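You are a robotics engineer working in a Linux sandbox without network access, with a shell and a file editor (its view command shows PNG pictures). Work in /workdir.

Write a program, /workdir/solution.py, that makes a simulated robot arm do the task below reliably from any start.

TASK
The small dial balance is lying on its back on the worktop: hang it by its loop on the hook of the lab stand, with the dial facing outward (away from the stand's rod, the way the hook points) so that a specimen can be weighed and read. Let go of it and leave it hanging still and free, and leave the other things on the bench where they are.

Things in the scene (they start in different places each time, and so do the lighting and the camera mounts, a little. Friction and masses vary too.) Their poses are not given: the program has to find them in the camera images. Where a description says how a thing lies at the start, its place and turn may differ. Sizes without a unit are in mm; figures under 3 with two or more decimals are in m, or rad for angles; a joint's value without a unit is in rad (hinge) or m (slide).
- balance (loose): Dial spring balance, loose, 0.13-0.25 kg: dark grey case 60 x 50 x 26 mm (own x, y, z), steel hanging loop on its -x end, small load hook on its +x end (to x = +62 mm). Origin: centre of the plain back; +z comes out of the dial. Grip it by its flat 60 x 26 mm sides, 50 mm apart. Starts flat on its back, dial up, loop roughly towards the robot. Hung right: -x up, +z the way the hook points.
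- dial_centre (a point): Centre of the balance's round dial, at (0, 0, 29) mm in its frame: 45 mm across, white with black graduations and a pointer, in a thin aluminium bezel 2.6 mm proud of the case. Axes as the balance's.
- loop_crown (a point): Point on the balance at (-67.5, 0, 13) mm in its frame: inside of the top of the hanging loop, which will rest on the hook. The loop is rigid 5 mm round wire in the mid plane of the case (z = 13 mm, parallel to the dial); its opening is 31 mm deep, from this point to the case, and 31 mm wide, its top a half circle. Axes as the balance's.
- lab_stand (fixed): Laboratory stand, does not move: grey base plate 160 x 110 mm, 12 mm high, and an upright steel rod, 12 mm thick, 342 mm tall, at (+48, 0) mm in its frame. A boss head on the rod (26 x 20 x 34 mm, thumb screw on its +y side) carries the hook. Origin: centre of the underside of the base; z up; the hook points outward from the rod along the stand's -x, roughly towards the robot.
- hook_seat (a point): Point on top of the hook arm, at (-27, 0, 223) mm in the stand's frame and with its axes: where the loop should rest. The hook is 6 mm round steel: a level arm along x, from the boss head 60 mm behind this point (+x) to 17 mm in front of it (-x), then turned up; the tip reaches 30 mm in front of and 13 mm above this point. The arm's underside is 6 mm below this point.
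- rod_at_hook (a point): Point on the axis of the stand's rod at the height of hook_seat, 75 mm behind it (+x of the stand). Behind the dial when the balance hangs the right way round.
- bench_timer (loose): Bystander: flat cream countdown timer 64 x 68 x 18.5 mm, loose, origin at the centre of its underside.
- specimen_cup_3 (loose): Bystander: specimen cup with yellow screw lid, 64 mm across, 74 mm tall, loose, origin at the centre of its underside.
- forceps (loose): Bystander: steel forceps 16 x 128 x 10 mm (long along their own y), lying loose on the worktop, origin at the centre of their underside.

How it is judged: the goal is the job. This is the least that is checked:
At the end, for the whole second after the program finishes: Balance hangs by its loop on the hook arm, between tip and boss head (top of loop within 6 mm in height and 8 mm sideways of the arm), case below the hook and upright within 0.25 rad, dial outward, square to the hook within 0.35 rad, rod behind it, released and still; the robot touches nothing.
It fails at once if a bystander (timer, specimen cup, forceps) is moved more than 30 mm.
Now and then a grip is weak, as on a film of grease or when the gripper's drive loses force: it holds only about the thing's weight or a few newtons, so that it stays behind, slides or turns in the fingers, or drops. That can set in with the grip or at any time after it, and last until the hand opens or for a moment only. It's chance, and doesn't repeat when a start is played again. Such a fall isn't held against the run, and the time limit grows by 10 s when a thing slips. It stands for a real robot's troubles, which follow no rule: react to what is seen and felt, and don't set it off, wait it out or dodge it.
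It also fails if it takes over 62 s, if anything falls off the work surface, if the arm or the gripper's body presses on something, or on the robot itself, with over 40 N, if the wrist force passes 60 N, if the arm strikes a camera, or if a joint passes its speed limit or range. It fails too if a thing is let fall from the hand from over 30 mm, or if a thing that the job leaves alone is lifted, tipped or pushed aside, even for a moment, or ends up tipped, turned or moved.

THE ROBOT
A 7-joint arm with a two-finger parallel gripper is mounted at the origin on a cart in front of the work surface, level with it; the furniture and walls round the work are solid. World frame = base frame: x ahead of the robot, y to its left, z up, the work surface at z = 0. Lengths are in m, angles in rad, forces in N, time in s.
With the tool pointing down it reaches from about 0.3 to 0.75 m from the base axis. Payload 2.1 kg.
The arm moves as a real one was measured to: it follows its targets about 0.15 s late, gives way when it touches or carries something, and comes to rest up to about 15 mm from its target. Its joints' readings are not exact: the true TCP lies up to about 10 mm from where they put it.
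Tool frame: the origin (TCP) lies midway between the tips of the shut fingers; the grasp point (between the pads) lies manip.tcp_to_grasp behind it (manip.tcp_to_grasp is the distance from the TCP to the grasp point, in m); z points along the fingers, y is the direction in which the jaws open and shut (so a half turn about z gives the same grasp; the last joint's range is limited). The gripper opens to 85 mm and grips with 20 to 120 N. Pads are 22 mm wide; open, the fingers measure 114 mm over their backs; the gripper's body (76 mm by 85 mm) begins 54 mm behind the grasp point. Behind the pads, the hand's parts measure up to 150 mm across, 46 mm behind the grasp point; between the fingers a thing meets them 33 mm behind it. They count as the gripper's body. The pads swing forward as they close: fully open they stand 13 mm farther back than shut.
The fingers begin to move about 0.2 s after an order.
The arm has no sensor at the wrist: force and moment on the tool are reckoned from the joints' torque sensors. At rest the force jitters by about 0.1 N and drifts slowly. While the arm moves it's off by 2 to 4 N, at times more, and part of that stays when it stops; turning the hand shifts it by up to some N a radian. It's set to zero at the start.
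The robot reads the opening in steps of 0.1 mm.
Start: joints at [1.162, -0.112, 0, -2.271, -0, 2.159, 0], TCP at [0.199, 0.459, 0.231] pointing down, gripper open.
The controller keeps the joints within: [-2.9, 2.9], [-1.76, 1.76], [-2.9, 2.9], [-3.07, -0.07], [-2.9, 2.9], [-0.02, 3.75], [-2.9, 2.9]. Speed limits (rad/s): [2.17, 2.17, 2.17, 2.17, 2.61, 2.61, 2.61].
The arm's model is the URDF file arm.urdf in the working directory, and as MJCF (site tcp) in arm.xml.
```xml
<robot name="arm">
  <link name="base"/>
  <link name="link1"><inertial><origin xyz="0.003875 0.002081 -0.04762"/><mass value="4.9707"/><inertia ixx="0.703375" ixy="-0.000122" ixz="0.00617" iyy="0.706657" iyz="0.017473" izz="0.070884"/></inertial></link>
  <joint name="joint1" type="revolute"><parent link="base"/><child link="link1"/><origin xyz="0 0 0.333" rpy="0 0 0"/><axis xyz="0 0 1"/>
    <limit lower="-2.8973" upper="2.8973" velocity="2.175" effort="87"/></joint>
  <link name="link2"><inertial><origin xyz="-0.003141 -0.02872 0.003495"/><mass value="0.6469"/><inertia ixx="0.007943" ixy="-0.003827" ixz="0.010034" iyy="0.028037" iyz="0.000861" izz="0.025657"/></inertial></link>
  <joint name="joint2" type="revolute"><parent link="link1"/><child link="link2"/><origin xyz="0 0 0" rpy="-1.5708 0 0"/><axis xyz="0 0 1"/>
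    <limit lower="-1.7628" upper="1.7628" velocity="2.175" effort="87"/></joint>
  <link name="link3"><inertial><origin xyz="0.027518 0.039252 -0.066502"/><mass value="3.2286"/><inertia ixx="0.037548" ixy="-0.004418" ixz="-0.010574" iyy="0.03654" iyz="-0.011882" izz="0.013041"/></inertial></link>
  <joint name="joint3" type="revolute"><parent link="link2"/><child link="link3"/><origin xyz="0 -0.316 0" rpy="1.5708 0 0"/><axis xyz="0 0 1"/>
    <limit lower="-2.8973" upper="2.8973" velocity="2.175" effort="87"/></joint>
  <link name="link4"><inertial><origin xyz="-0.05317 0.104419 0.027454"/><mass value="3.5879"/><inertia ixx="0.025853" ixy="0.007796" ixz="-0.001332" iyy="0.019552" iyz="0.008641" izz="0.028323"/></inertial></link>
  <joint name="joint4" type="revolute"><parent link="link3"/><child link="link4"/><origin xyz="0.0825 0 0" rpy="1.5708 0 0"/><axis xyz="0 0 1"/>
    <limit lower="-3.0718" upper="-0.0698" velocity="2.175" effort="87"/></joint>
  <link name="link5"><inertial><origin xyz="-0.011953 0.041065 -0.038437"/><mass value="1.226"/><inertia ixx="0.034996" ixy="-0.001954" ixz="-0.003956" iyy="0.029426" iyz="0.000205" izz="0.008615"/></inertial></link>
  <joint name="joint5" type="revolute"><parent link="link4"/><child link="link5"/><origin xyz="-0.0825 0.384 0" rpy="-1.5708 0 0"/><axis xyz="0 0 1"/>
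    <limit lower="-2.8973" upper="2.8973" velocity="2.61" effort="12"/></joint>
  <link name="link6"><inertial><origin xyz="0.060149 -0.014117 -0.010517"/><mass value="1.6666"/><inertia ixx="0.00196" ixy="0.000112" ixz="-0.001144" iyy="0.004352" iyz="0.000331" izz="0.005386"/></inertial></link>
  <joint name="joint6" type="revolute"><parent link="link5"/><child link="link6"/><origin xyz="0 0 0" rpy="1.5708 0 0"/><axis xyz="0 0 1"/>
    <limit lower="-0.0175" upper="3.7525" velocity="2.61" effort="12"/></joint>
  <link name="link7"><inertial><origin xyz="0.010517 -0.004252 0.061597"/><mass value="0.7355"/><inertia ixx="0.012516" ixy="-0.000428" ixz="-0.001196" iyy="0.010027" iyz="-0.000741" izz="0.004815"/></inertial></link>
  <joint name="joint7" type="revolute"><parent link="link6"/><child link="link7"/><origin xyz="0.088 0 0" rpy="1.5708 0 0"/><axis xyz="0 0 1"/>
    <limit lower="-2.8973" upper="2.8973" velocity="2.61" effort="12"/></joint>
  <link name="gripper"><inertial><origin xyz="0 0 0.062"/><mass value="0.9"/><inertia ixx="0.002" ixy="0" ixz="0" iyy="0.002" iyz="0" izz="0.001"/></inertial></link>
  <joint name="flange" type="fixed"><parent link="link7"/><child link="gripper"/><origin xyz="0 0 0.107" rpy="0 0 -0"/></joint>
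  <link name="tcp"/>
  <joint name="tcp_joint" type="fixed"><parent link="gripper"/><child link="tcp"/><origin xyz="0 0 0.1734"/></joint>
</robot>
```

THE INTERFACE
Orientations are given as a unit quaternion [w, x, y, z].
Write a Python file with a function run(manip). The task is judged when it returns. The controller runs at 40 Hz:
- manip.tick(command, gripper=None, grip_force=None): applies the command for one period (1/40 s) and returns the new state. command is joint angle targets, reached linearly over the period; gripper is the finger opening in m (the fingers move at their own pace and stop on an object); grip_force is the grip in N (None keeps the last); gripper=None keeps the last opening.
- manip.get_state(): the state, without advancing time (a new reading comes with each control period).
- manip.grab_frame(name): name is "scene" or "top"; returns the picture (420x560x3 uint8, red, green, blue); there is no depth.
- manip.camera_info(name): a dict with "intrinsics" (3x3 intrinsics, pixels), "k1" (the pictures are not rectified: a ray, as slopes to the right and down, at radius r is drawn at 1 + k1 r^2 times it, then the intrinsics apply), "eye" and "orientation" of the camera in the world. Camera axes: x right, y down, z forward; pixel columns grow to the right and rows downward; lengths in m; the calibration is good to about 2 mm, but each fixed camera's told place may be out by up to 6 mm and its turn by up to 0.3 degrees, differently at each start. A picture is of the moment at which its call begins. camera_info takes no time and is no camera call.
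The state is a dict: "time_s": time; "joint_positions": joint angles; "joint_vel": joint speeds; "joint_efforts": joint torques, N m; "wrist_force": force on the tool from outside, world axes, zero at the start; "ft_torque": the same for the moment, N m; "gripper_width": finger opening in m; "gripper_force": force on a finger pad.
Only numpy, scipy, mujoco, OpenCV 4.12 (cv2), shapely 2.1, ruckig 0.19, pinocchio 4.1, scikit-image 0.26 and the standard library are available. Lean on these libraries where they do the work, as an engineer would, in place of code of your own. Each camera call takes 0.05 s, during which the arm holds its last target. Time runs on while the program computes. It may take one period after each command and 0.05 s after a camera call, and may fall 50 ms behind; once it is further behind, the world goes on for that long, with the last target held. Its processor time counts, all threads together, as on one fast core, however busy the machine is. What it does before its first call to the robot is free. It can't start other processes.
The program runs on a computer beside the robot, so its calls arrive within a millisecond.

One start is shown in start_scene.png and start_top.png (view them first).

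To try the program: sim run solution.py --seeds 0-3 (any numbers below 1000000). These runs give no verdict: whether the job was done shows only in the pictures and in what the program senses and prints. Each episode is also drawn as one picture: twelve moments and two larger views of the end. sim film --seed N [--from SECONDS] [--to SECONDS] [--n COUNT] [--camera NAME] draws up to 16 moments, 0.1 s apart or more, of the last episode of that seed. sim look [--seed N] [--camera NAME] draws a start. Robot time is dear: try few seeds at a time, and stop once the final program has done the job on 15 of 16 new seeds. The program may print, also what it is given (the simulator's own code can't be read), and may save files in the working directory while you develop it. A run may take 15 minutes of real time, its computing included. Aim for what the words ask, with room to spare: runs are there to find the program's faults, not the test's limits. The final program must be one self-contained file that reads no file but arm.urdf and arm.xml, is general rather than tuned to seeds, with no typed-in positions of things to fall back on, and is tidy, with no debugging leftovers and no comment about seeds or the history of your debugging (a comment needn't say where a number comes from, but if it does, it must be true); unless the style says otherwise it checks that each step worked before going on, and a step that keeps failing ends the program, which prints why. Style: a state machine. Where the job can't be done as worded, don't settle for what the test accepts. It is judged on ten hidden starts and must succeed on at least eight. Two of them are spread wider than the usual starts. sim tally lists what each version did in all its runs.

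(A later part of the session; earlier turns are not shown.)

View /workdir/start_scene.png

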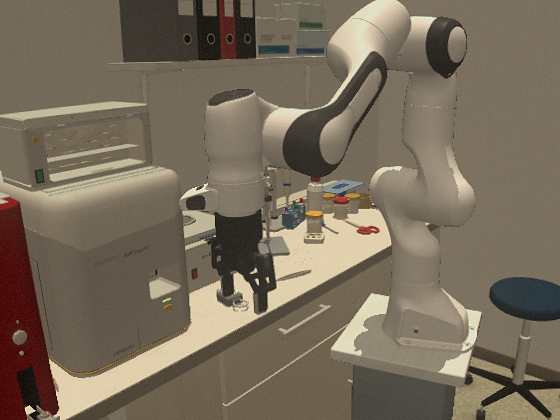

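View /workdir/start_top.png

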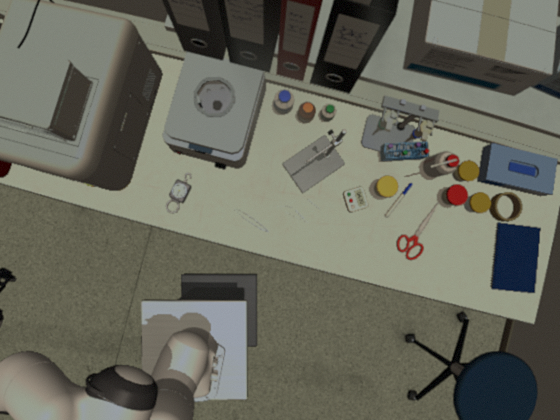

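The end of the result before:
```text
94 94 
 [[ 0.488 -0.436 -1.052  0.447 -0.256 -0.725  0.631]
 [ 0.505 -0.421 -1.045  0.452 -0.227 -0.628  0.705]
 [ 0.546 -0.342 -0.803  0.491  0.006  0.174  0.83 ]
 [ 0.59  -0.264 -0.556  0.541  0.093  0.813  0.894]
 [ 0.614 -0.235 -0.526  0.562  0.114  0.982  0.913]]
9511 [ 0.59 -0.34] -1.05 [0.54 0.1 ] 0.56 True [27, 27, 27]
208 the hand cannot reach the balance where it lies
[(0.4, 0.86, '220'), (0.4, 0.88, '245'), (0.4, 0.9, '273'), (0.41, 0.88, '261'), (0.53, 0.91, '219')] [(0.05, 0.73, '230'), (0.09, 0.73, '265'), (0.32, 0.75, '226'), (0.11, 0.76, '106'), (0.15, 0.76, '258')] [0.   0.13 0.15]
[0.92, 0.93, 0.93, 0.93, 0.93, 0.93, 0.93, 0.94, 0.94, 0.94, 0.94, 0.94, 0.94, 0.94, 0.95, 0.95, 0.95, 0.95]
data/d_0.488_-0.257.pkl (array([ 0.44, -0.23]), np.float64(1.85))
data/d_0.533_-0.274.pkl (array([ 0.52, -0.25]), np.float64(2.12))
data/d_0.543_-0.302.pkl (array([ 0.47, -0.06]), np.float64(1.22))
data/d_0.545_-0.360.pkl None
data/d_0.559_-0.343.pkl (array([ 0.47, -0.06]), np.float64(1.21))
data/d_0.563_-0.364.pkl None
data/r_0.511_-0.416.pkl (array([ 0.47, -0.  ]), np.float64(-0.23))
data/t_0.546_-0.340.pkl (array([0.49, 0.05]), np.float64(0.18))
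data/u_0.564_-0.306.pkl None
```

```bash
cd /workdir && cat p_head.py p_arm.py p_job.py; cat t10.py
```

```bash
cd /workdir && cat p_vision.py; sim tally
```

```text
"""Hang the dial balance by its loop on the lab stand's hook, dial outward.

The top camera finds the balance and the stand. The hand takes the balance by its sides, leaning a
little towards the loop, and rolls it upright in front of the hook. There the camera measures the
hand's true place, and a light touch of the loop under the hook arm measures its true height. The
loop is then threaded, lowered until the hook carries it, and let go. Job is the state machine.
"""
from collections import Counter, deque
from itertools import product

import cv2
import mujoco
import numpy as np
import ruckig
from scipy.ndimage import gaussian_filter1d
from scipy.optimize import least_squares
from scipy.spatial.transform import Rotation

cv2.setNumThreads(1)

PERIOD = 1 / 40
TIME_LIMIT = 62.0
SLIP_ALLOWANCE = 10.0
IMAGE_SIZE = np.array([560, 420])
UP = np.array([0.0, 0.0, 1.0])

# The balance, in its own frame.
MID_Z = 0.013
LOOP_CENTRE = np.array([-0.052, 0, MID_Z])
LOOP_RADIUS = 0.018          # to the middle of the wire
WIRE_RADIUS = 0.0025

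# The stand, in its own frame.
PLATE = np.array([0.160, 0.110, 0.012])
SEAT = np.array([-0.027, 0, 0.223])
HOOK_THICKNESS = 0.006
THUMB_SCREW = np.array([0.048, 0.029, 0.22])    # its black knob, measured in the pictures

# Places of the loop's centre along the hook (x) and in height (z), from the seat.
STANDOFF_X = -0.070          # where the hand waits and is measured
CLEAR_X = -0.062             # in front of the hook's tip
REST_X = 0.004
TIP_Z = 0.007                # the tip passes through the opening
ARM_Z = 0.0                  # the arm passes through the opening
HUNG_Z = -0.0155             # the loop's crown rests on the arm
RECLINE = 0.3                # backward tilt until threaded; a fall then tends to end dial up

# Keep-out boxes for the two bench machines, measured in the pictures: near right corner, size.
BENCH_YAW = -0.25
MACHINES = [((0.478, 0.205), (0.45, 0.45, 0.42)), ((0.555, -0.147), (0.30, 0.235, 0.14))]

# The hand.
OPEN = 0.085
GRIP_FORCE = 70.0
WEAK_FORCE = 45.0
CASE_WIDTH = 0.05
LEAN = 0.35                  # of the hand towards the loop; keeps the wrist in range at the hook
PAD_RISE = 0.0125            # from touching the ground open to closing with the pads just clear of it
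# Half of the black hand's outline while it holds the balance, (y, z) in the tool frame, mm.
HAND_OUTLINE = np.array([(0, -73), (17, -73), (26, -43), (32, -40), (32, -11), (36.5, -11), (36.5, -45),
                         (54.5, -49), (65.5, -105), (62, -111), (56, -102), (46, -62), (39.5, -59),
                         (33, -65), (28, -84), (42, -106), (36, -120), (36, -135), (0, -135)])
# Balls that cover the hand and the last link, (x, y, z, radius) in the tool frame.
HAND_BALLS = np.array([(0, y, -0.02, 0.015) for y in (-0.045, 0.045)]
                      + [(0, y, z, 0.02) for y in (-0.053, 0.053) for z in (-0.065, -0.1)]
                      + [(0, 0, z, 0.043) for z in (-0.11, -0.15)] + [(0.045, 0.045, -0.2, 0.03)]
                      + [(0, 0, z, 0.05) for z in (-0.2, -0.24, -0.28, -0.32)])

# The arm.
JOINT_MARGIN = 0.05
JOINT_SPEED = 1.6
LAG_TICKS = 7
KNOCK_FORCE = 28.0
TOUCH_FORCE = 5.0
TOUCH_MOMENT = 0.55


# ------------------------------------------------------------------ motion

def span(error):
    """One length for a shift and a turn."""
    return max(np.linalg.norm(error[:3]), 0.1 * np.linalg.norm(error[3:]))


def way_out(tcp):
    """Direction in which a hand leaves the worktop: straight up, or backwards if it leans far."""
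    return UP if tcp[2, 2] < -0.9 else -tcp[:3, 2]


class Kinematics:
    """Forward and inverse kinematics of the TCP."""

    def __init__(self):
        self.model = mujoco.MjModel.from_xml_path("arm.xml")
        self.data = mujoco.MjData(self.model)
        self.low, self.high = self.model.jnt_range.T + [[JOINT_MARGIN], [-JOINT_MARGIN]]

    def tcp(self, q):
        self.data.qpos[:] = q
        mujoco.mj_kinematics(self.model, self.data)
        T = np.eye(4)
        T[:3, :3] = self.data.site_xmat[0].reshape(3, 3)
        T[:3, 3] = self.data.site_xpos[0]
        return T

    def error(self, q, target):
        """Shift and turn, in world axes, from the TCP at q to the target."""
        T = self.tcp(q)
        return np.r_[target[:3, 3] - T[:3, 3], cv2.Rodrigues(target[:3, :3] @ T[:3, :3].T)[0].ravel()]

    def nearest(self, target, anchor, turn_weight=0.04):
        """Joints near the anchor that reach the target; near a limit or singularity the turn gives way."""
        weights = np.repeat([1, turn_weight], 3)
        jacobian = np.zeros((6, 7))
        q = anchor
        for _ in range(4):
            error = self.error(q, target) * weights
            mujoco.mj_comPos(self.model, self.data)
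            mujoco.mj_jacSite(self.model, self.data, jacobian[:3], jacobian[3:], 0)
            J = jacobian * weights[:, None]
            outside = q - np.clip(q, self.low, self.high)
            step = np.linalg.solve(J.T @ J + np.diag(1e-4 + (outside != 0)),
                                   J.T @ error + 1e-4 * (anchor - q) - outside)
            q = q + step
            if np.abs(step).max() < 1e-4:
                break
        return np.clip(q, self.low, self.high)

    def line(self, q, target):
        """Joint path that takes the TCP straight from its pose at q to the target."""
        start, error = self.tcp(q), self.error(q, target)
        path = [q]
        for s in np.linspace(0, 1, 3 + int(span(error) / 0.006))[1:]:
            T = pose(start[:3, 3] + s * error[:3], s * error[3:]) @ pose(-start[:3, 3]) @ start
            path.append(self.nearest(T, path[-1]))
        return path

    def curve(self, q0, q1, via):
        """Joint path between two postures on which the TCP bows towards a point."""
        p0, p1 = self.tcp(q0)[:3, 3], self.tcp(q1)[:3, 3]
        path = []
        for s in np.linspace(0, 1, 40):
            point = (1 - s) ** 2 * p0 + 2 * s * (1 - s) * via + s ** 2 * p1
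            path.append(self.nearest(pose(point), q0 + s * (q1 - q0), turn_weight=0))
        return path

    def posture(self, target, starts, yaw_weight):
        """The most comfortable joints for the target, trading yaw against the joints' limits."""
        weights = np.array([100, 100, 100, 30, 30, yaw_weight])

        def cost(q):
            crowding = np.maximum(0.12 - np.minimum(q - self.low, self.high - q), 0)
            return np.r_[self.error(q, target) * weights, 20 * crowding ** 2, 0.15 * q[2], 0.05 * q[4]]
        fits = [least_squares(cost, np.clip(q, self.low + 0.01, self.high - 0.01),
                              bounds=(self.low, self.high), max_nfev=40) for q in starts]
        return min(fits, key=lambda fit: fit.cost).x


class Workcell:
    """Gaps between the arm and the stand, the bench machines and the arm's own column."""

    def __init__(self, kinematics, stand):
        self.kin = kinematics
        self.steel = apply(stand, np.r_[np.linspace((0.048, 0, 0.02), (0.048, 0, 0.342), 17),
                                        np.linspace((-0.057, 0, 0.23), (0.048, 0, 0.22), 7)])
        self.boxes = [(inverse(pose((*corner, 0), BENCH_YAW * UP)), size) for corner, size in MACHINES]

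    def gap(self, centres, radii):
        distances = [np.linalg.norm(centres[:, None] - self.steel, axis=-1).min(axis=1) - 0.006,
                     np.linalg.norm(centres - np.outer(np.minimum(centres[:, 2], 0.4), UP), axis=1) - 0.085]
        for to_box, size in self.boxes:
            local = apply(to_box, centres)
            distances.append(np.linalg.norm(local - np.clip(local, 0, size), axis=1))
        return (np.array(distances) - radii).min()

    def hand_gap(self, tcp):
        """Least gap of the hand while it comes down to a pose."""
        centres = apply(tcp, HAND_BALLS[:, :3])
        return min(self.gap(centres + d * way_out(tcp), HAND_BALLS[:, 3]) for d in (0, 0.03, 0.06))

    def arm_gap(self, q, holding=False):
        tcp = self.kin.tcp(q)
        wrist, forearm = self.kin.data.body("link6").xpos, self.kin.data.body("link5").xmat.reshape(3, 3)
        centres = np.r_[apply(tcp, HAND_BALLS[:, :3]), [wrist, wrist + 0.075 * forearm[:, 1], tcp[:3, 3]]]
        return self.gap(centres, np.r_[HAND_BALLS[:, 3], 0.06, 0.05, 0.065 if holding else 0.01])

    def route(self, q0, q1, holding):
        """The curve between two postures that keeps best clear; a load stays low over the bench."""
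        middle = (self.kin.tcp(q0)[:3, 3] + self.kin.tcp(q1)[:3, 3])[:2]
        radii, height = ((0.46, 0.42, 0.38), 0.16) if holding else ((0.34, 0.28, 0.4, 0.22), 0.22)
        paths = [self.kin.curve(q0, q1, np.r_[r * middle / np.linalg.norm(middle), height]) for r in radii]
        return min(paths, key=lambda path: sum(max(0.05 - self.arm_gap(q, holding), 0) ** 2 for q in path[::2]))


class Dropped(Exception):
    """The fingers have closed on nothing."""


class Knocked(Exception):
    """The hand has met something where it should move freely."""


class Arm:
    """Follows joint paths with an outer loop against friction, and watches grip and force."""

    def __init__(self, manip, kinematics):
        self.manip, self.kin = manip, kinematics
        self.state = manip.get_state()
        self.goal = np.array(self.state["joint_positions"])
        self.past_goals = deque([self.goal] * (LAG_TICKS + 1), LAG_TICKS + 1)
        self.wrenches = deque([np.zeros(6)], 8)
        self.trim = np.zeros(7)
        self.opening = OPEN
        self.holding = False
        self.grip_weakened = False    # at any moment since the fingers closed

    def tcp(self):
        return self.kin.tcp(self.state["joint_positions"])

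    def wrench(self, ticks=8):
        """Force and moment on the tool, averaged over the last ticks."""
        return np.mean(list(self.wrenches)[-ticks:], axis=0)

    def grip_is_firm(self):
        return self.state["gripper_force"] > WEAK_FORCE and abs(self.state["gripper_width"] - CASE_WIDTH) < 0.005

    def tick(self, goal, trimming=True):
        error = self.past_goals[0] - self.state["joint_positions"]
        self.past_goals.append(goal)
        self.goal = goal
        if trimming:
            self.trim = np.clip(self.trim + 0.08 * error, -0.045, 0.045)
        slack = JOINT_MARGIN - 0.01
        command = np.clip(goal + self.trim + 0.4 * error, self.kin.low - slack, self.kin.high + slack)
        self.state = self.manip.tick(command, self.opening, GRIP_FORCE)
        self.wrenches.append(np.r_[self.state["wrist_force"], self.state["ft_torque"]])
        if self.holding:
            self.grip_weakened |= not self.grip_is_firm()
            if self.state["gripper_width"] < 0.015:
                self.holding = False
                raise Dropped

    def wait(self, seconds, trimming=True):
        for _ in range(round(seconds / PERIOD)):
            self.tick(self.goal, trimming)

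    def halt(self):
        """Make the place where the arm is now its goal."""
        self.goal = np.array(self.state["joint_positions"])
        self.past_goals.extend([self.goal] * (LAG_TICKS + 1))

    def follow(self, path, speed, until=None):
        """Move along a joint path; halt and return True if until(change of wrench) comes true."""
        path = np.array(path)
        clock = np.cumsum([0] + [max(span(self.kin.error(a, self.kin.tcp(b))) / speed,
                                     np.abs(b - a).max() / JOINT_SPEED, 1e-6)
                                 for a, b in zip(path[:-1], path[1:])])
        request, profile = ruckig.InputParameter(1), ruckig.Trajectory(1)
        request.current_position, request.target_position = [0], [clock[-1]]
        pickup = np.clip(0.35 / speed, 2.5, 6)
        request.max_velocity, request.max_acceleration, request.max_jerk = [1], [pickup], [6 * pickup]
        ruckig.Ruckig(1).calculate(request, profile)
        before = self.wrench()
        for t in np.arange(PERIOD, profile.duration + LAG_TICKS * PERIOD, PERIOD):
            along = profile.at_time(min(t, profile.duration))[0][0]
            self.tick(np.array([np.interp(along, clock, joint) for joint in path.T]))
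            change = self.wrench(2) - before
            if until and until(change):
                self.halt()
                return True
            if np.linalg.norm(self.wrench(2)[:3]) > max(KNOCK_FORCE, np.linalg.norm(before[:3]) + 5):
                self.halt()
                raise Knocked
        return False

    def move(self, targets, speed, until=None):
        """Straight moves of the TCP through the target poses."""
        path = [self.goal]
        for target in targets:
            path += self.kin.line(path[-1], target)[1:]
        return self.follow(path, speed, until)

    def shift(self, vector, speed, until=None):
        return self.move([pose(vector) @ self.kin.tcp(self.goal)], speed, until)

    def fingers(self, opening):
        self.holding = self.grip_weakened = False
        self.opening = opening
        self.wait(0.6, trimming=False)


# --------------------------------------------------------------------- job

def hand_over(lean, height):
    """TCP over the origin, jaws along y, leaning towards -x, the pads' overlap centred."""
    return pose((0.012 * np.tan(lean), 0, height), (0, -lean, 0)) @ pose(rotvec=(np.pi, 0, 0))


HANGING_GRIP = hand_over(LEAN, 0.003)    # the TCP in the balance's frame
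PARKED = np.array([-1.0, -0.5, 0, -2.65, 0, 2.15, 0])    # joints; the top camera sees the whole bench


def pressed_up(change):
    return change[2] > TOUCH_FORCE


def blocked(change):
    return np.linalg.norm(change[:3]) > 8 or np.linalg.norm(change[3:]) > 1.4


class Failed(Exception):
    """The job cannot go on."""


class Job:
    """Each state is a method that checks its own result and returns the next state.

    survey -> grasp -> carry -> align -> feel -> thread -> seat -> release -> verify
    A miss at the hook leads back to align. A lost, weak or awkward grip leads, through lay_down
    if the balance is still held, to park, look and a new grasp.
    """

    MAX_VISITS = 5

    def __init__(self, manip, kinematics):
        self.manip, self.kin = manip, kinematics
        self.arm = Arm(manip, kinematics)
        self.camera = Camera(manip.camera_info("top"))
        self.deadline = TIME_LIMIT
        self.stand = self.workcell = None
        self.empty = None            # the top view without the balance
        self.first_place = None      # where the balance lay at the start
        self.lying = None            # the balance's pose on the worktop
        self.grip = None             # the TCP in the balance's frame
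        self.hang_turn = None        # the balance's attitude on the hook
        self.correction = np.zeros(3)    # from the loop's true place to where the joints put it
        self.rest_x = REST_X         # where along the hook the loop was set down
        self.at_stand = False

    def run(self):
        visits = Counter()
        state = self.survey
< truncated lines 343-376 >
        return self.arm.grip_weakened

    def travel(self, q, speed, until=None):
        return self.arm.follow(self.workcell.route(self.arm.goal, q, self.arm.holding), speed, until)

    def posture_over(self, target, least_gap):
        """Joints for a hand that points down at the target, or None if it does not fit there."""
        if self.workcell.hand_gap(target) < least_gap:
            return None
        bearing = heading(target[:3, 3])
        roll = np.angle(np.exp(1j * (bearing - heading(np.cross(UP, target[:3, 1])))))
        starts = np.array([(bearing, 0.2, 0, -2.4, bend, 2.7, roll - bend) for bend in (0, -1, 1)])
        q = self.kin.posture(target, starts, yaw_weight=30)
        way_up = self.kin.line(q, pose(0.06 * way_out(target)) @ target)
        fits = min(self.workcell.arm_gap(step) for step in way_up[::4]) > least_gap - 0.01
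        return q if fits and span(self.kin.error(q, target)) < 0.003 else None

    def choose_grip(self):
        """(grip, joints): the grip for hanging if it fits, else one to lay the balance elsewhere."""
        q = self.posture_over(self.lying @ HANGING_GRIP, 0.012)
        if q is not None:
            return HANGING_GRIP, q
        grips = [pose((-0.015 * lean, 0, 0)) @ hand_over(lean, 0.007) @ pose(rotvec=spin * UP)
                 for lean in np.linspace(-0.9, 0.9, 13) for spin in (0, np.pi)]

        def merit(grip):
            tcp = self.lying @ grip
            facing = np.cos(heading(tcp[:3, 0]) - heading(tcp[:3, 3]))
            return min(self.workcell.hand_gap(tcp), 0.025) - 0.04 * tcp[2, 2] + 0.002 * facing
        for grip in sorted(grips, key=merit, reverse=True):
            q = self.posture_over(self.lying @ grip, -0.004)
            if q is not None:
                return grip, q
        raise Failed("the hand cannot reach the balance where it lies")

    def choose_laying(self):
        """Joints that put the balance on bare worktop, turned so that the hanging grip fits."""
        def merit(spot):
            gaps = [self.workcell.gap(apply(spot @ grip, HAND_BALLS[:, :3]), HAND_BALLS[:, 3])
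                    for grip in (self.grip, HANGING_GRIP)]
            ends = self.workcell.gap(apply(spot, [(-0.072, 0, MID_Z), (0.062, 0, MID_Z)]), 0)
            return min(*gaps, ends, 0.05) - 0.004 * abs(heading(spot[:3, 0]))
        spots = [pose(point, yaw * UP) for point in bare_spots(self.camera, self.empty, self.first_place)
                 for yaw in np.arange(-6, 6) * np.pi / 6]
        for spot in sorted(spots, key=merit, reverse=True)[:30]:
            q = self.posture_over(spot @ self.grip, 0.012)
            if q is not None and self.posture_over(spot @ HANGING_GRIP, 0.02) is not None:
                return q
        raise Failed("there is no room to lay the balance down")

    def come_down(self, q, stop_short):
        """Travel to above a posture and go down to just short of it; True if the hand touched."""
        target = self.kin.tcp(q)
        near = self.kin.line(q, pose(stop_short * way_out(target)) @ target)[-1]
        descent = self.kin.line(near, pose(0.06 * way_out(target)) @ target)[::-1]
        self.travel(descent[0], 0.33)
        self.arm.wait(0.15)
        return self.arm.follow(descent, 0.07, lambda change: np.linalg.norm(change[:3]) > 2 * TOUCH_FORCE)

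    def leave_stand(self):
        """Draw the hand straight back from the hook."""
        if self.at_stand:
            self.at_stand = False
            distance = max(self.loop_place()[0] - STANDOFF_X, 0.01)
            self.arm.shift(distance * self.hang_turn[:3, 2], 0.07)

    # States

    def survey(self):
        """Find the stand and the balance from the start posture."""
        image = self.picture()
        self.stand, balance = find_stand(self.camera, image), find_balance(self.camera, image)
        if self.stand is None or balance is None:
            print("the stand is not in sight" if self.stand is None else "the balance is not in sight")
            return self.survey
        self.workcell = Workcell(self.kin, self.stand)
        self.lying, self.empty = balance
        self.first_place = self.lying[:3, 3]
        return self.grasp

    def look(self):
        """Find the balance again after it was let go or lost."""
        found = find_balance_again(self.camera, self.picture(), self.empty, self.lying)
        if found is None:
            print("no balance lying dial up is in sight; one on its dial or side cannot be turned over")
            return self.look
        on_plate = np.all(np.abs(apply(inverse(self.stand), found[:3, 3])[:2]) < PLATE[:2] / 2)
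        self.lying = pose(on_plate * PLATE[2] * UP) @ found
        return self.grasp

    def grasp(self):
        """Take the balance and lift it; for the hanging grip the fingers first feel the worktop."""
        self.grip, q = self.choose_grip()
        to_hang = self.grip is HANGING_GRIP
        self.arm.opening = OPEN
        touched = self.come_down(q, 0.008 if to_hang else 0)
        if touched and self.arm.tcp()[2, 3] > self.kin.tcp(q)[2, 3] + 0.014:
            print("the fingers landed on something")
            return self.park
        if to_hang and not touched and not self.arm.shift(-0.04 * UP, 0.024, pressed_up):
            print("the fingers did not find the worktop")
            return self.park
        if to_hang or touched:
            self.arm.shift(PAD_RISE * UP, 0.03)
        self.arm.wait(0.2)
        self.arm.fingers(0.0)
        if not self.arm.grip_is_firm():
            print("the fingers have no firm hold of the case")
            return self.park
        self.arm.holding = True
        ground = self.arm.tcp()
        if self.arm.shift(0.06 * way_out(ground), 0.1, self.weakened):
            print("the grip has gone weak")
            self.arm.move([ground], 0.06, pressed_up)
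            return self.park
        return self.carry if to_hang else self.lay_down

    def lay_down(self):
        """Put the balance on its back, for a new grip."""
        self.leave_stand()
        if not self.come_down(self.choose_laying(), 0.015) and not self.arm.shift(-0.05 * UP, 0.025, pressed_up):
            raise Failed("the balance did not reach the worktop")
        laid = self.arm.tcp() @ inverse(self.grip)
        sure = self.grip is not HANGING_GRIP and not self.weakened()
        self.arm.shift(0.002 * UP, 0.03)
        self.arm.fingers(self.arm.state["gripper_width"] + 0.025)
        self.arm.shift(-0.055 * self.arm.tcp()[:3, 2], 0.09)
        self.lying = pose((*laid[:2, 3], 0), heading(laid[:3, 0]) * UP)
        return self.grasp if sure else self.park

    def park(self):
        """Open the hand and take it out of the camera's way."""
        self.arm.fingers(OPEN)
        self.leave_stand()
        if self.arm.tcp()[2, 3] < 0.045:
            self.arm.shift(0.06 * way_out(self.arm.tcp()), 0.15)
        self.travel(PARKED, 0.45)
        return self.look

    def carry(self):
        """Roll the balance loop up on the way to the front of the hook."""
        self.correction = np.zeros(3)
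        self.hang_turn = pose(rotvec=heading(self.stand[:3, 0]) * UP) @ UPRIGHT
        hung, bearing = self.at_hook(REST_X, HUNG_Z, 0), heading(self.stand[:3, 3])
        starts = np.array([(bearing, 0.2, 0, -2.5, flip, 2.3, 0) for flip in (-2.5, 2.5)])
        q = self.kin.posture(hung, starts, yaw_weight=3)
        error = self.kin.error(q, hung)
        if np.abs(error[:3]).max() > 0.003 or np.linalg.norm(error[3:]) > 0.2:
            raise Failed("the hook is out of the arm's reach")
        self.hang_turn = pose(rotvec=-error[3:]) @ self.hang_turn
        if self.travel(self.kin.line(q, self.at_hook(STANDOFF_X, 0))[-1], 0.3, self.weakened):
            print("the grip has gone weak")
            self.arm.wait(0.4)
            return self.lay_down
        self.at_stand = True
        return self.align

    def align(self):
        """Measure by camera how far the hand is from where the joints put it."""
        self.arm.wait(0.35)
        if self.weakened():
            print("the grip has gone weak")
            return self.lay_down
        tcp, image = self.arm.tcp(), self.picture()
        shift = find_hand(self.camera, image, tcp)
        if shift is None:
            print("the hand is not in sight")
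            return self.align
        self.correction[:2] = -shift[:2]
        return self.feel

    def feel(self):
        """Measure the loop's height by touching the hook arm's underside with its top."""
        for recline in RECLINE + np.array([0, 0.15, 0.3]):    # more recline lifts the hand over a machine
            touch_z = -HOOK_THICKNESS - WIRE_RADIUS - LOOP_RADIUS * np.cos(recline)
            way = [self.at_hook(x, touch_z - 0.009, recline) for x in (CLEAR_X + 0.008, 0)]
            if self.workcell.hand_gap(way[0]) > 0.012:
                break
        if self.arm.move(way, 0.06, blocked):
            print("no way in under the hook")
            self.correction[2] -= 0.012
            self.arm.move([self.at_hook(CLEAR_X, touch_z, recline)], 0.06)
            return self.feel
        self.arm.wait(0.25)
        touched = self.arm.shift(0.034 * UP, 0.02,
                                 lambda change: self.lift_moment(change) < -TOUCH_MOMENT or self.weakened())
        if not touched or self.weakened():
            print("the grip has gone weak" if self.weakened() else "the balance has moved in the fingers")
            self.arm.shift(-0.008 * UP, 0.05)
            return self.lay_down
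        self.correction[2] += self.loop_place()[2] - touch_z
        way = [(-0.004, touch_z - 0.007), (CLEAR_X + 0.02, touch_z - 0.004), (CLEAR_X, touch_z + 0.004)]
        self.arm.move([self.at_hook(x, z, recline) for x, z in way] + [self.at_hook(CLEAR_X, TIP_Z)], 0.06)
        return self.thread

    def thread(self):
        """Pass the loop over the hook's tip."""
        self.arm.wait(0.3)
        way = [self.at_hook(-0.03, TIP_Z), self.at_hook(-0.012, ARM_Z), self.at_hook(-0.004, ARM_Z)]
        if self.arm.move(way, 0.032, lambda change: blocked(change)
                         or (self.weakened() and self.loop_place()[0] < -0.03)):
            print("the grip has gone weak" if self.weakened() else "the loop caught on the hook")
            self.arm.move([self.at_hook(STANDOFF_X, TIP_Z)], 0.04)
            return self.align
        return self.seat

    def seat(self):
        """Bring the balance upright and lower it until the hook carries it."""
        for x in (REST_X, REST_X + 0.02):
            self.rest_x = x
            self.arm.move([self.at_hook(x, ARM_Z - 0.003, 0)], 0.035)
            self.arm.wait(0.3)
            before = self.arm.wrench()
            stopped = self.arm.move([self.at_hook(x, HUNG_Z - 0.012, 0)], 0.014,
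                                    lambda change: self.lift_moment(change) > TOUCH_MOMENT + 0.1)
            if self.weakened():    # only since the loop passed the tip: the balance has slid onto the hook
                break
            if not stopped and self.lift_moment(self.arm.wrench() - before) < 0.35:
                print("the loop is not on the hook")
                self.arm.move([self.at_hook(STANDOFF_X, HUNG_Z - 0.012, 0), self.at_hook(STANDOFF_X, 0)], 0.05)
                return self.align
            if self.loop_place()[2] < HUNG_Z + 0.004:
                break
            print("the loop rests high, perhaps on the hook's tip")
        return self.release

    def release(self):
        self.arm.halt()
        self.arm.fingers(0.08)
        if self.arm.state["gripper_width"] < 0.07:
            print("the fingers did not open")
            return self.release
        self.leave_stand()
        return self.verify

    def verify(self):
        """Check by camera that the balance is on the hook, and watch until it is still."""
        self.arm.wait(0.2)
        hung = self.stand @ pose(SEAT + (self.rest_x, 0, HUNG_Z)) @ UPRIGHT
        top_end = apply(hung, plane_grid([-0.03], np.linspace(-0.024, 0.024, 17), 0)
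                        + np.linspace(0, 0.026, 9)[:, None, None] * UP)
        if self.camera.sample(change_map(self.picture(), self.empty), top_end).mean() < 0.25:
            print("the balance is not on the hook")
            return self.park
        window = self.camera.window(apply(hung, CASE), 3)
        views = deque(maxlen=8)
        while self.arm.state["time_s"] < self.deadline - 1.8:
            views.append(crop(self.picture(), window))
            if len(views) == views.maxlen and np.ptp(views, axis=0).max() < 14:
                print("the balance hangs still on the hook")
                return None
            self.arm.wait(0.125, trimming=False)
        raise Failed("the balance is on the hook, but time ran out before it was seen to be still")


def run(manip):
    try:
        Job(manip, Kinematics()).run()
    except Failed as reason:
        print("giving up:", reason)
from clr import *
import pickle,glob,t8
np.set_printoptions(precision=2,suppress=True,linewidth=200)
D=pickle.load(open('det.pkl','rb')); st=[];W=[]
for (n,S,B,sc),(_,c,im) in zip(D,t8.items):
    cam=Camera(c); g=grey(im); k=np.linspace(-.006,.006,13); T,sh=fit_plate(cam,g,S)
    st.append((round(float(cam.sample(g,apply(S,THUMB_SCREW+plane_grid(k,k,0))).min()/np.median(cam.sample(g,apply(S,plane_grid(3*k,3*k,.012))))),2),round(float(sh),2),n))
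    j=job(); j.stand=S; j.workcell=Workcell(K,S); j.lying=B
    try:
        j.grip,q=j.choose_grip(); rel=j.grip is not HANGING_GRIP; j.come_down(q,.008); j.arm.goal=j.paths[-1][0]; j.grip=HANGING_GRIP; j.arm.holding=True; j.carry()
        gp=[int(1e3*min(j.workcell.arm_gap(q) for q in p)) for p in j.paths]; off=heading(-j.hang_turn[:3,2])-heading(S[:3,0]); W.append(abs(off))
        if rel or min(gp)<15: print(n,S[:2,3],round(heading(S[:3,0]),2),B[:2,3],round(heading(B[:3,0]),2),rel,gp)
    except Failed as e: print(n,e)
print(sorted(st)[-5:],sorted(st,key=lambda x:x[1])[:5],np.percentile(W,[50,90,100]))
import solution
mm=cv2.minMaxLoc; sc=[]
def spy(x): r=mm(x); sc.append(round(r[1],2)); return r
cv2.minMaxLoc=spy
for f in sorted(glob.glob('data/[dru]_*')):
    d=pickle.load(open(f,'rb')); cam=Camera(d['info']['top'])
    for tag,s,im,G in d['fr']:
        if tag=='align': find_hand(cam,grey(im),K.tcp(s['joint_positions']))
print(sorted(sc))
for f in sorted(glob.glob('data/[dtu]_*')+['data/r_0.511_-0.416.pkl']):
    d=pickle.load(open(f,'rb')); cam=Camera(d['info']['top']); B,e=find_balance(cam,grey(d['fr'][0][2]))
    for x in d['fr'][1:]:
        if x[0]=='look':
            T=find_balance_again(cam,grey(x[2]),e,B); print(f,None if T is None else (T[:2,3].round(3),round(heading(T[:3,0]),2)))
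for (n,S,B,_),(_,c,im) in zip(D,t8.items):
    cam=Camera(c); g=grey(im); B,e=find_balance(cam,g); T=find_balance_again(cam,g,e,B)
    if T is None or np.linalg.norm(T[:2,3]-B[:2,3])>.004 or T[:3,0]@B[:3,0]<.98: print('again',n,None if T is None else (T[:2,3]-B[:2,3],heading(T[:3,0])-heading(B[:3,0])))
```

```text
# ---------------------------------------------------------------- geometry

def pose(xyz=(0, 0, 0), rotvec=(0, 0, 0)):
    """Homogeneous transform from a position and a rotation vector."""
    T = np.eye(4)
    T[:3, :3] = cv2.Rodrigues(np.array(rotvec, float))[0]
    T[:3, 3] = xyz
    return T


def apply(T, points):
    return np.asarray(points, float) @ T[:3, :3].T + T[:3, 3]


def inverse(T):
    return np.linalg.inv(T)


def heading(vector):
    return np.arctan2(vector[1], vector[0])


def pitched(angle, pivot):
    """A turn about the y axis through a point."""
    return pose(pivot, (0, angle, 0)) @ pose(-pivot)


def box(x0, x1, y0, y1, z0, z1):
    return np.array(list(product((x0, x1), (y0, y1), (z0, z1))))


def disc(x, y, z, radius, n=20):
    a = np.linspace(0, 2 * np.pi, n, endpoint=False)
    return np.c_[x + radius * np.cos(a), y + radius * np.sin(a), np.full(n, z)]


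def wire(points, radius):
    """A bent round wire as a list of convex pieces."""
    ball = np.array([p for p in product((-1, 0, 1), repeat=3) if any(p)], float)
    ball *= radius / np.linalg.norm(ball, axis=1, keepdims=True)
    return [np.r_[a + ball, b + ball] for a, b in zip(points[:-1], points[1:])]


def arc(x, radius, start, stop, n):
    a = np.linspace(start, stop, n)
    return np.c_[x + radius * np.cos(a), radius * np.sin(a), np.full(n, MID_Z)]


LOOP = wire(arc(LOOP_CENTRE[0], LOOP_RADIUS, 0.7, 2 * np.pi - 0.7, 11), WIRE_RADIUS)
LOAD_HOOK = wire(np.r_[[[0.03, 0, MID_Z]], arc(0.052, 0.0085, np.pi, -1.6, 6)], 0.0015)
COLLAR = box(-0.0365, -0.030, -0.014, 0.014, 0.007, 0.019)
CASE = box(-0.030, 0.030, -0.025, 0.025, 0, 0.026)
DIAL = disc(0, 0, 0.029, 0.0235)

# The hanging balance in the stand's axes, with its loop's centre at the origin.
UPRIGHT = pose(rotvec=np.pi * np.array([1, 0, -1]) / np.sqrt(2)) @ pose(-LOOP_CENTRE)


def balance_parts(T, eye):
    """The lying balance seen from above: (shade, convex pieces in the world), lowest part first."""
    eye = apply(inverse(T), eye)
    parts = [(0.6, LOAD_HOOK), (0.4, [COLLAR]), (0.7, LOOP)]
    for axis, sign in product(range(3), (-1, 1)):
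        level = sign * (sign * CASE[:, axis]).max()
        if sign * (eye[axis] - level) > 0:
            parts.append((0.5 if axis == 2 else 0.3, [CASE[CASE[:, axis] == level]]))
    parts.append((1.05, [DIAL]))
    return [(shade, [apply(T, p) for p in pieces]) for shade, pieces in parts]


# ------------------------------------------------------------------ vision

class Camera:
    """A fixed camera's lens model and pose."""

    def __init__(self, info):
        self.K = np.array(info["intrinsics"], float)
        self.k1 = info["k1"]
        self.eye = np.array(info["eye"], float)
        self.R = Rotation.from_quat(np.roll(info["orientation"], -1)).as_matrix()

    def project(self, points):
        p = (points - self.eye) @ self.R
        s = p[..., :2] / p[..., 2:]
        s = s * (1 + self.k1 * (s * s).sum(-1, keepdims=True))
        return s * np.diag(self.K)[:2] + self.K[:2, 2]

    def sample(self, image, points):
        """The image's values at a 2-D array of world points."""
        uv = self.project(points).astype(np.float32)
        return cv2.remap(image, uv, None, cv2.INTER_LINEAR, borderMode=cv2.BORDER_REPLICATE)

    def window(self, points, pad):
        uv = self.project(points)
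        low = np.clip(np.floor(uv.min(0)) - pad, 0, IMAGE_SIZE - 2).astype(int)
        high = np.clip(np.ceil(uv.max(0)) + pad, low + 2, IMAGE_SIZE).astype(int)
        return low, high

    def coverage(self, parts, window, fine=4):
        """Per pixel of the window, the share of the background and of each part."""
        low, high = window
        size = tuple(int(n) for n in high - low)
        labels = np.zeros((size[1] * fine, size[0] * fine), np.uint8)
        for label, (_, pieces) in enumerate(parts, 1):
            for piece in pieces:
                uv = (self.project(piece) - low + 0.5) * fine - 0.5
                hull = cv2.convexHull(np.round(uv * 16).astype(np.int32))
                cv2.fillConvexPoly(labels, hull, label, shift=4)
        layers = [cv2.resize((labels == k).astype(np.float32), size, interpolation=cv2.INTER_AREA)
                  for k in range(len(parts) + 1)]
        return np.stack([cv2.GaussianBlur(a, (0, 0), 0.6) for a in layers], -1)


def grey(image):
    return cv2.cvtColor(image.astype(np.float32), cv2.COLOR_RGB2GRAY)


def crop(image, window):
    low, high = window
    return image[low[1]:high[1], low[0]:high[0]]


def change_map(image, empty):
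    """Per pixel, from 0 (as in the empty scene) to 1 (clearly different)."""
    return np.clip(np.abs(image - empty) / (0.2 * empty + 5), 0, 1)


def plane_grid(xs, ys, z):
    x, y = np.meshgrid(xs, ys, indexing="ij")
    return np.stack([x, y, np.full_like(x, z)], -1)


def search_grid(step, z):
    """A level grid in front of the robot and a mask of the cells it can work at."""
    grid = plane_grid(np.arange(0.18, 0.86, step), np.arange(-0.75, 0.45, step), z)
    reach = np.linalg.norm(grid[..., :2], axis=-1)
    return grid, (grid[..., 0] > 0.29) & (reach < 0.8)


def plate_outline(n=24):
    """Points along the edges of the stand's plate, and their outward normals."""
    t = np.linspace(-0.9, 0.9, n)[:, None]
    points, normals = [], []
    for normal in np.array([[1, 0, 0], [-1, 0, 0], [0, 1, 0], [0, -1, 0]]):
        points.append((normal + t * np.abs(normal[[1, 0, 2]])) * PLATE * [0.5, 0.5, 0] + [0, 0, PLATE[2]])
        normals.append(np.tile(normal, (n, 1)))
    return np.concatenate(points), np.concatenate(normals).astype(float)


def fit_plate(camera, image, T):
    """Refine the stand's pose on its plate's edges: (pose, share of the edges seen).

    Shadows widen the plate, so its size is left free and its place is only rough.
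    """
    points, normals = plate_outline()
    offsets = np.linspace(-0.012, 0.014, 53)
    for _ in range(2):
        edge, out = apply(T, points), normals @ T[:3, :3].T
        profile = camera.sample(image, edge[:, None] + offsets[:, None] * out[:, None])
        slope = gaussian_filter1d(profile, 3, axis=1, order=1, mode="nearest")
        seen = points + offsets[slope.argmax(1), None] * normals
        valid = profile[:, -4:].mean(1) > 1.04 * profile[:, :4].mean(1)

        def misfit(p):
            local = apply(inverse(pose((*p[:2], 0), p[2] * UP)), seen)
            return (((local - points) * normals).sum(1) - np.abs(normals[:, :2]) @ p[3:]) * valid
        fit = least_squares(misfit, np.zeros(5), loss="cauchy", f_scale=0.001, x_scale=(1, 1, 10, 1, 1))
        T = T @ pose((*fit.x[:2], 0), fit.x[2] * UP)
    return T, np.mean(valid & (np.abs(fit.fun) < 0.002))


def pin_on_thumb_screw(camera, image, T):
    """Shift the stand's pose onto the black knob of its thumb screw; None if there is no knob."""
    steps = np.linspace(-0.018, 0.018, 37)
    shifts = plane_grid(steps, steps, 0)
    view = camera.sample(image, apply(T, THUMB_SCREW + shifts))
    plate = np.median(camera.sample(image, apply(T, plane_grid(steps, steps, PLATE[2]))))
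    near = np.linalg.norm(shifts, axis=-1) < 0.011
    darkest = np.where(near, view, np.inf).argmin()
    black = view.flat[darkest]
    if black > 0.65 * plate:
        return None
    weights = np.maximum(black + 0.25 * (plate - black) - view, 0)
    blobs = cv2.connectedComponents(np.uint8(weights > 0))[1]
    weights *= blobs == blobs.flat[darkest]
    return T @ pose(np.average(shifts.reshape(-1, 3), axis=0, weights=weights.ravel()))


def find_stand(camera, image):
    """The stand's pose from the top view, or None."""
    step, half = 0.004, 25
    grid, reachable = search_grid(step, PLATE[2])
    flat = np.log(camera.sample(image, grid) + 5)
    gx, gy = np.gradient(flat)
    scale = 1 / (np.hypot(gx, gy) + 0.03)
    gx, gy = gx * scale, gy * scale
    points, normals = plate_outline(40)
    candidates = []
    for yaw in np.arange(0, np.pi, 0.06):
        T = pose(rotvec=(0, 0, yaw))
        cells = np.round(apply(T, points)[:, :2] / step).astype(int) + half
        kernel = np.zeros((2 * half + 1, 2 * half + 1, 2), np.float32)
        np.add.at(kernel, tuple(cells.T), apply(T, normals)[:, :2])
        score = (cv2.filter2D(gx, -1, kernel[..., 0]) + cv2.filter2D(gy, -1, kernel[..., 1])) * reachable
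        cell = np.unravel_index(score.argmax(), score.shape)
        place = grid[cell] * (1, 1, 0)
        outward = place @ T[:3, 0] > 0    # the hook points to the robot's side
        candidates.append((score[cell], pose(place, (yaw if outward else yaw + np.pi) * UP)))
    best, top_merit = None, 0
    for score, guess in sorted(candidates, key=lambda c: -c[0])[:8]:
        T, share = fit_plate(camera, image, guess)
        T = pin_on_thumb_screw(camera, image, T)
        if T is not None and share > 0.5 and score * share > top_merit:
            best, top_merit = T, score * share
    return best


def refine(cost, steps, rounds=3):
    """Compass search from zero; returns the parameters and their cost."""
    best = np.zeros(len(steps))
    lowest = cost(best)
    for moves in [np.diag(steps) / 2 ** k for k in range(rounds)]:
        for _ in range(8):
            before = lowest
            for move in np.r_[moves, -moves]:
                value = cost(best + move)
                if value < lowest:
                    best, lowest = best + move, value
            if lowest == before:
                break
    return best, lowest


def explained(camera, image, empty, T, window):
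    """Share of the difference from the empty scene that a balance at T accounts for."""
    parts = balance_parts(T, camera.eye)
    shares = camera.coverage(parts, window).reshape(-1, len(parts) + 1)
    seen, ground = crop(image, window).ravel(), crop(empty, window).ravel()
    own, shares = seen - shares[:, 0] * ground, shares[:, 1:]
    usual = np.array([shade for shade, _ in parts])
    usual *= (shares @ usual) @ own / (np.sum((shares @ usual) ** 2) + 1e-6)
    stiffness = 0.5 * shares.sum(0) + 1    # each part's shade is held near the usual one
    shades = np.linalg.solve(shares.T @ shares + np.diag(stiffness), shares.T @ own + stiffness * usual)
    return 1 - np.sum((own - shares @ shades) ** 2) / np.sum((seen - ground) ** 2 + 4)


def spun(T, x, y, yaw):
    """The lying balance's pose shifted on the ground and turned about its middle."""
    return pose((x, y, 0)) @ T @ pose(rotvec=yaw * UP)


def fit_lying(camera, image, empty, guess):
    """Refine the place and turn of the lying balance: (pose, share explained)."""
    window = camera.window(apply(guess, disc(0, 0, MID_Z, 0.075) * (1, 0.5, 1)), 3)
    p, cost = refine(lambda p: -explained(camera, image, empty, spun(guess, *p), window), (0.003, 0.003, 0.06))
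    return spun(guess, *p), -cost


def correlation(image, template, mask):
    """Normalised correlation map under a mask; featureless places score near zero."""
    kernel = mask * (template - np.average(template, weights=mask))
    mean = cv2.filter2D(image, -1, mask) / mask.sum()
    spread = cv2.filter2D(image * image, -1, mask) - mask.sum() * mean ** 2
    return cv2.filter2D(image, -1, kernel) / np.sqrt((spread + 25 * mask.sum()) * (kernel ** 2).sum())


def match_lying(camera, image, changed=None):
    """Best template match for the balance lying on its back: (pose, correlation).

    Given a map of what has changed, the search keeps to it and matches only the case and dial,
    which works on any ground. Otherwise the balance lies as at the start, on the worktop with its
    loop to the robot's side, and its outline counts as well.
    """
    step, half = 0.003, 26
    grid, allowed = search_grid(step, 0.02)
    flat = camera.sample(image, grid)
    if changed is not None:
        allowed &= cv2.blur(camera.sample(changed, grid), (17, 17)) > 0.3
    above = Camera({"intrinsics": [[10 / step, 0, half], [0, 10 / step, half], [0, 0, 1]],
                    "k1": 0, "eye": (0, 0, 10), "orientation": (0, 1, 1, 0)})
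    window = (np.zeros(2, int), np.full(2, 2 * half + 1))
    best = (pose(), -1)
    for yaw in np.arange(0, 2 * np.pi, np.pi / 16):
        T = pose(rotvec=yaw * UP)
        parts = balance_parts(T, above.eye)
        shares = above.coverage(parts, window)
        template = np.float32(shares @ np.array([1] + [shade for shade, _ in parts]))
        masks = [np.float32(above.coverage([(0, [apply(T, CASE)])], window)[..., 1] > 0.5)]
        if changed is None:
            masks.append(cv2.dilate(np.float32(shares[..., 0] < 0.7), np.ones((7, 7))))
        score = allowed * np.mean([correlation(flat, template, mask) for mask in masks], axis=0)
        if changed is None:
            score *= grid @ T[:3, 0] > 0
        cell = np.unravel_index(score.argmax(), score.shape)
        if score[cell] > best[1]:
            best = (pose((*grid[cell][:2], 0)) @ T, score[cell])
    return best


def painted_over(camera, image, points):
    """The picture with the ground's own shade in place of what lies within the points."""
    outline = cv2.convexHull(camera.project(points).astype(np.int32))
    patch = cv2.fillConvexPoly(np.zeros_like(image), outline, 1) > 0
    return np.float32(np.where(patch, np.percentile(image[patch], 65), image))


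def find_balance(camera, image):
    """The pose of the balance at the start and the picture without it, or None."""
    guess, score = match_lying(camera, image)
    if score < 0.5:
        return None
    empty = painted_over(camera, image, apply(guess, box(-0.09, 0.08, -0.048, 0.048, 0, 0.02)))
    return fit_lying(camera, image, empty, guess)[0], empty


def find_balance_again(camera, image, empty, last):
    """The pose of the balance lying dial up on any ground, or None; last is where it last lay."""
    dial, score = match_lying(camera, image, change_map(image, empty))
    if score < 0.65:
        return None
    around = apply(dial, disc(0, 0, MID_Z, 0.078))
    window = camera.window(around, 3)
    ring = arc(LOOP_CENTRE[0], LOOP_RADIUS, 1, 2 * np.pi - 1, 24)[None]
    stayed = np.linalg.norm(dial[:2, 3] - last[:2, 3]) < 0.025

    def fit_on(ground):
        changed = change_map(image, ground)

        def merit(T):    # on the stand's plate the loop shows only as a ring of slight change
            return (explained(camera, image, ground, T, window) + 0.4 * camera.sample(changed, apply(T, ring)).mean()
                    + 0.2 * stayed * T[:3, 0] @ last[:3, 0])
        guess = max((spun(dial, 0, 0, yaw) for yaw in np.arange(0, 2 * np.pi, np.pi / 24)), key=merit)
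        return fit_lying(camera, image, ground, guess)
    T, share = fit_on(empty)
    if share < 0.55:    # the arm's shadow has moved since the start
        T, share = max((T, share), fit_on(painted_over(camera, image, around)), key=lambda fit: fit[1])
    return T if share > 0.4 or score > 0.75 else None


def bare_spots(camera, empty, near):
    """Points of the worktop, around one that is known to be on it, with room for the balance."""
    step = 0.003
    grid, _ = search_grid(step, 0)
    flat = camera.sample(empty, grid)
    bare = np.abs(flat - cv2.medianBlur(flat.astype(np.uint8), 15)) < 0.045 * flat
    bare &= np.abs(flat / camera.sample(empty, near[None, None]) - 1) < 0.15
    room = cv2.distanceTransform(np.uint8(bare), cv2.DIST_L2, 3) * step
    good = (room > 0.08) & (np.linalg.norm(grid - near, axis=-1) < 0.2)
    return np.r_[[near], grid[::10, ::10][good[::10, ::10]]]


def find_hand(camera, image, tcp):
    """World shift from where the joints put the hand to where the top view shows it, or None."""
    slack = 28    # mm
    ys, zs = np.arange(-74, 75), np.arange(-130, -5)
    template = np.ones((len(zs), len(ys)), np.float32)
    outline = np.r_[HAND_OUTLINE, HAND_OUTLINE[::-1] * (-1, 1)] - (ys[0], zs[0])
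    cv2.fillPoly(template, [np.round(outline * 16).astype(np.int32)], 0, shift=4)
    template = cv2.GaussianBlur(template, (0, 0), 2)
    grid = plane_grid(np.arange(zs[0] - slack, zs[-1] + slack + 1) / 1000,
                      np.arange(ys[0] - slack, ys[-1] + slack + 1) / 1000, 0)[..., ::-1]
    view = camera.sample(image, apply(tcp, grid))
    view = np.minimum(view, 2.3 * np.percentile(view, 8))    # shadows and ground count alike
    _, score, _, cell = cv2.minMaxLoc(cv2.matchTemplate(view, template, cv2.TM_CCOEFF_NORMED))
    if score < 0.6:
        return None
    seen = apply(tcp, np.array([0, cell[0] - slack, cell[1] - slack]) / 1000)
    ray = seen - camera.eye
    return seen + ray * (tcp[2, 3] - seen[2]) / ray[2] - tcp[:3, 3]


versions 1-2: 15 runs
version 3, e.py: 2 runs, on seeds 1-2; peak wrist force 35 N, highest fall 0 mm, largest shift of a thing to be left alone 0 mm
version 4, e.py: 2 runs, on seeds 1-2; peak wrist force 39 N, highest fall 0 mm, largest shift of a thing to be left alone 0 mm
version 5, e.py: 1 runs, on seeds 2; peak wrist force 14 N, highest fall 0 mm, largest shift of a thing to be left alone 0 mm
version 6, e.py: 2 runs, on seeds 0-1; peak wrist force 17 N, highest fall 56 mm, largest shift of a thing to be left alone 7 mm
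version 7, dev.py: 3 runs, on seeds 1,3-4; peak wrist force 15 N, highest fall 0 mm, largest shift of a thing to be left alone 0 mm
version 8, dev.py: 8 runs, on seeds 5-12; peak wrist force 14 N, highest fall 0 mm, largest shift of a thing to be left alone 0 mm
version 9, e.py: 4 runs, on seeds 1,3-4,6; peak wrist force 43 N, highest fall 84 mm, largest shift of a thing to be left alone 3 mm
version 10, e.py: 4 runs, on seeds 5,7-9; peak wrist force 14 N, highest fall 76 mm, largest shift of a thing to be left alone 0 mm
version 11, e.py: 4 runs, on seeds 5,7-9; peak wrist force 14 N, highest fall 102 mm, largest shift of a thing to be left alone 0 mm
version 12, e.py: 3 runs, on seeds 1,3,6; peak wrist force 18 N, highest fall 61 mm, largest shift of a thing to be left alone 0 mm
version 13, e.py: 3 runs, on seeds 4,10,12; peak wrist force 15 N, highest fall 22 mm, largest shift of a thing to be left alone 0 mm
version 14, solution.py: 8 runs, on seeds 100-107; peak wrist force 15 N, highest fall 0 mm, largest shift of a thing to be left alone 0 mm
The program as it stands hasn't run.
```

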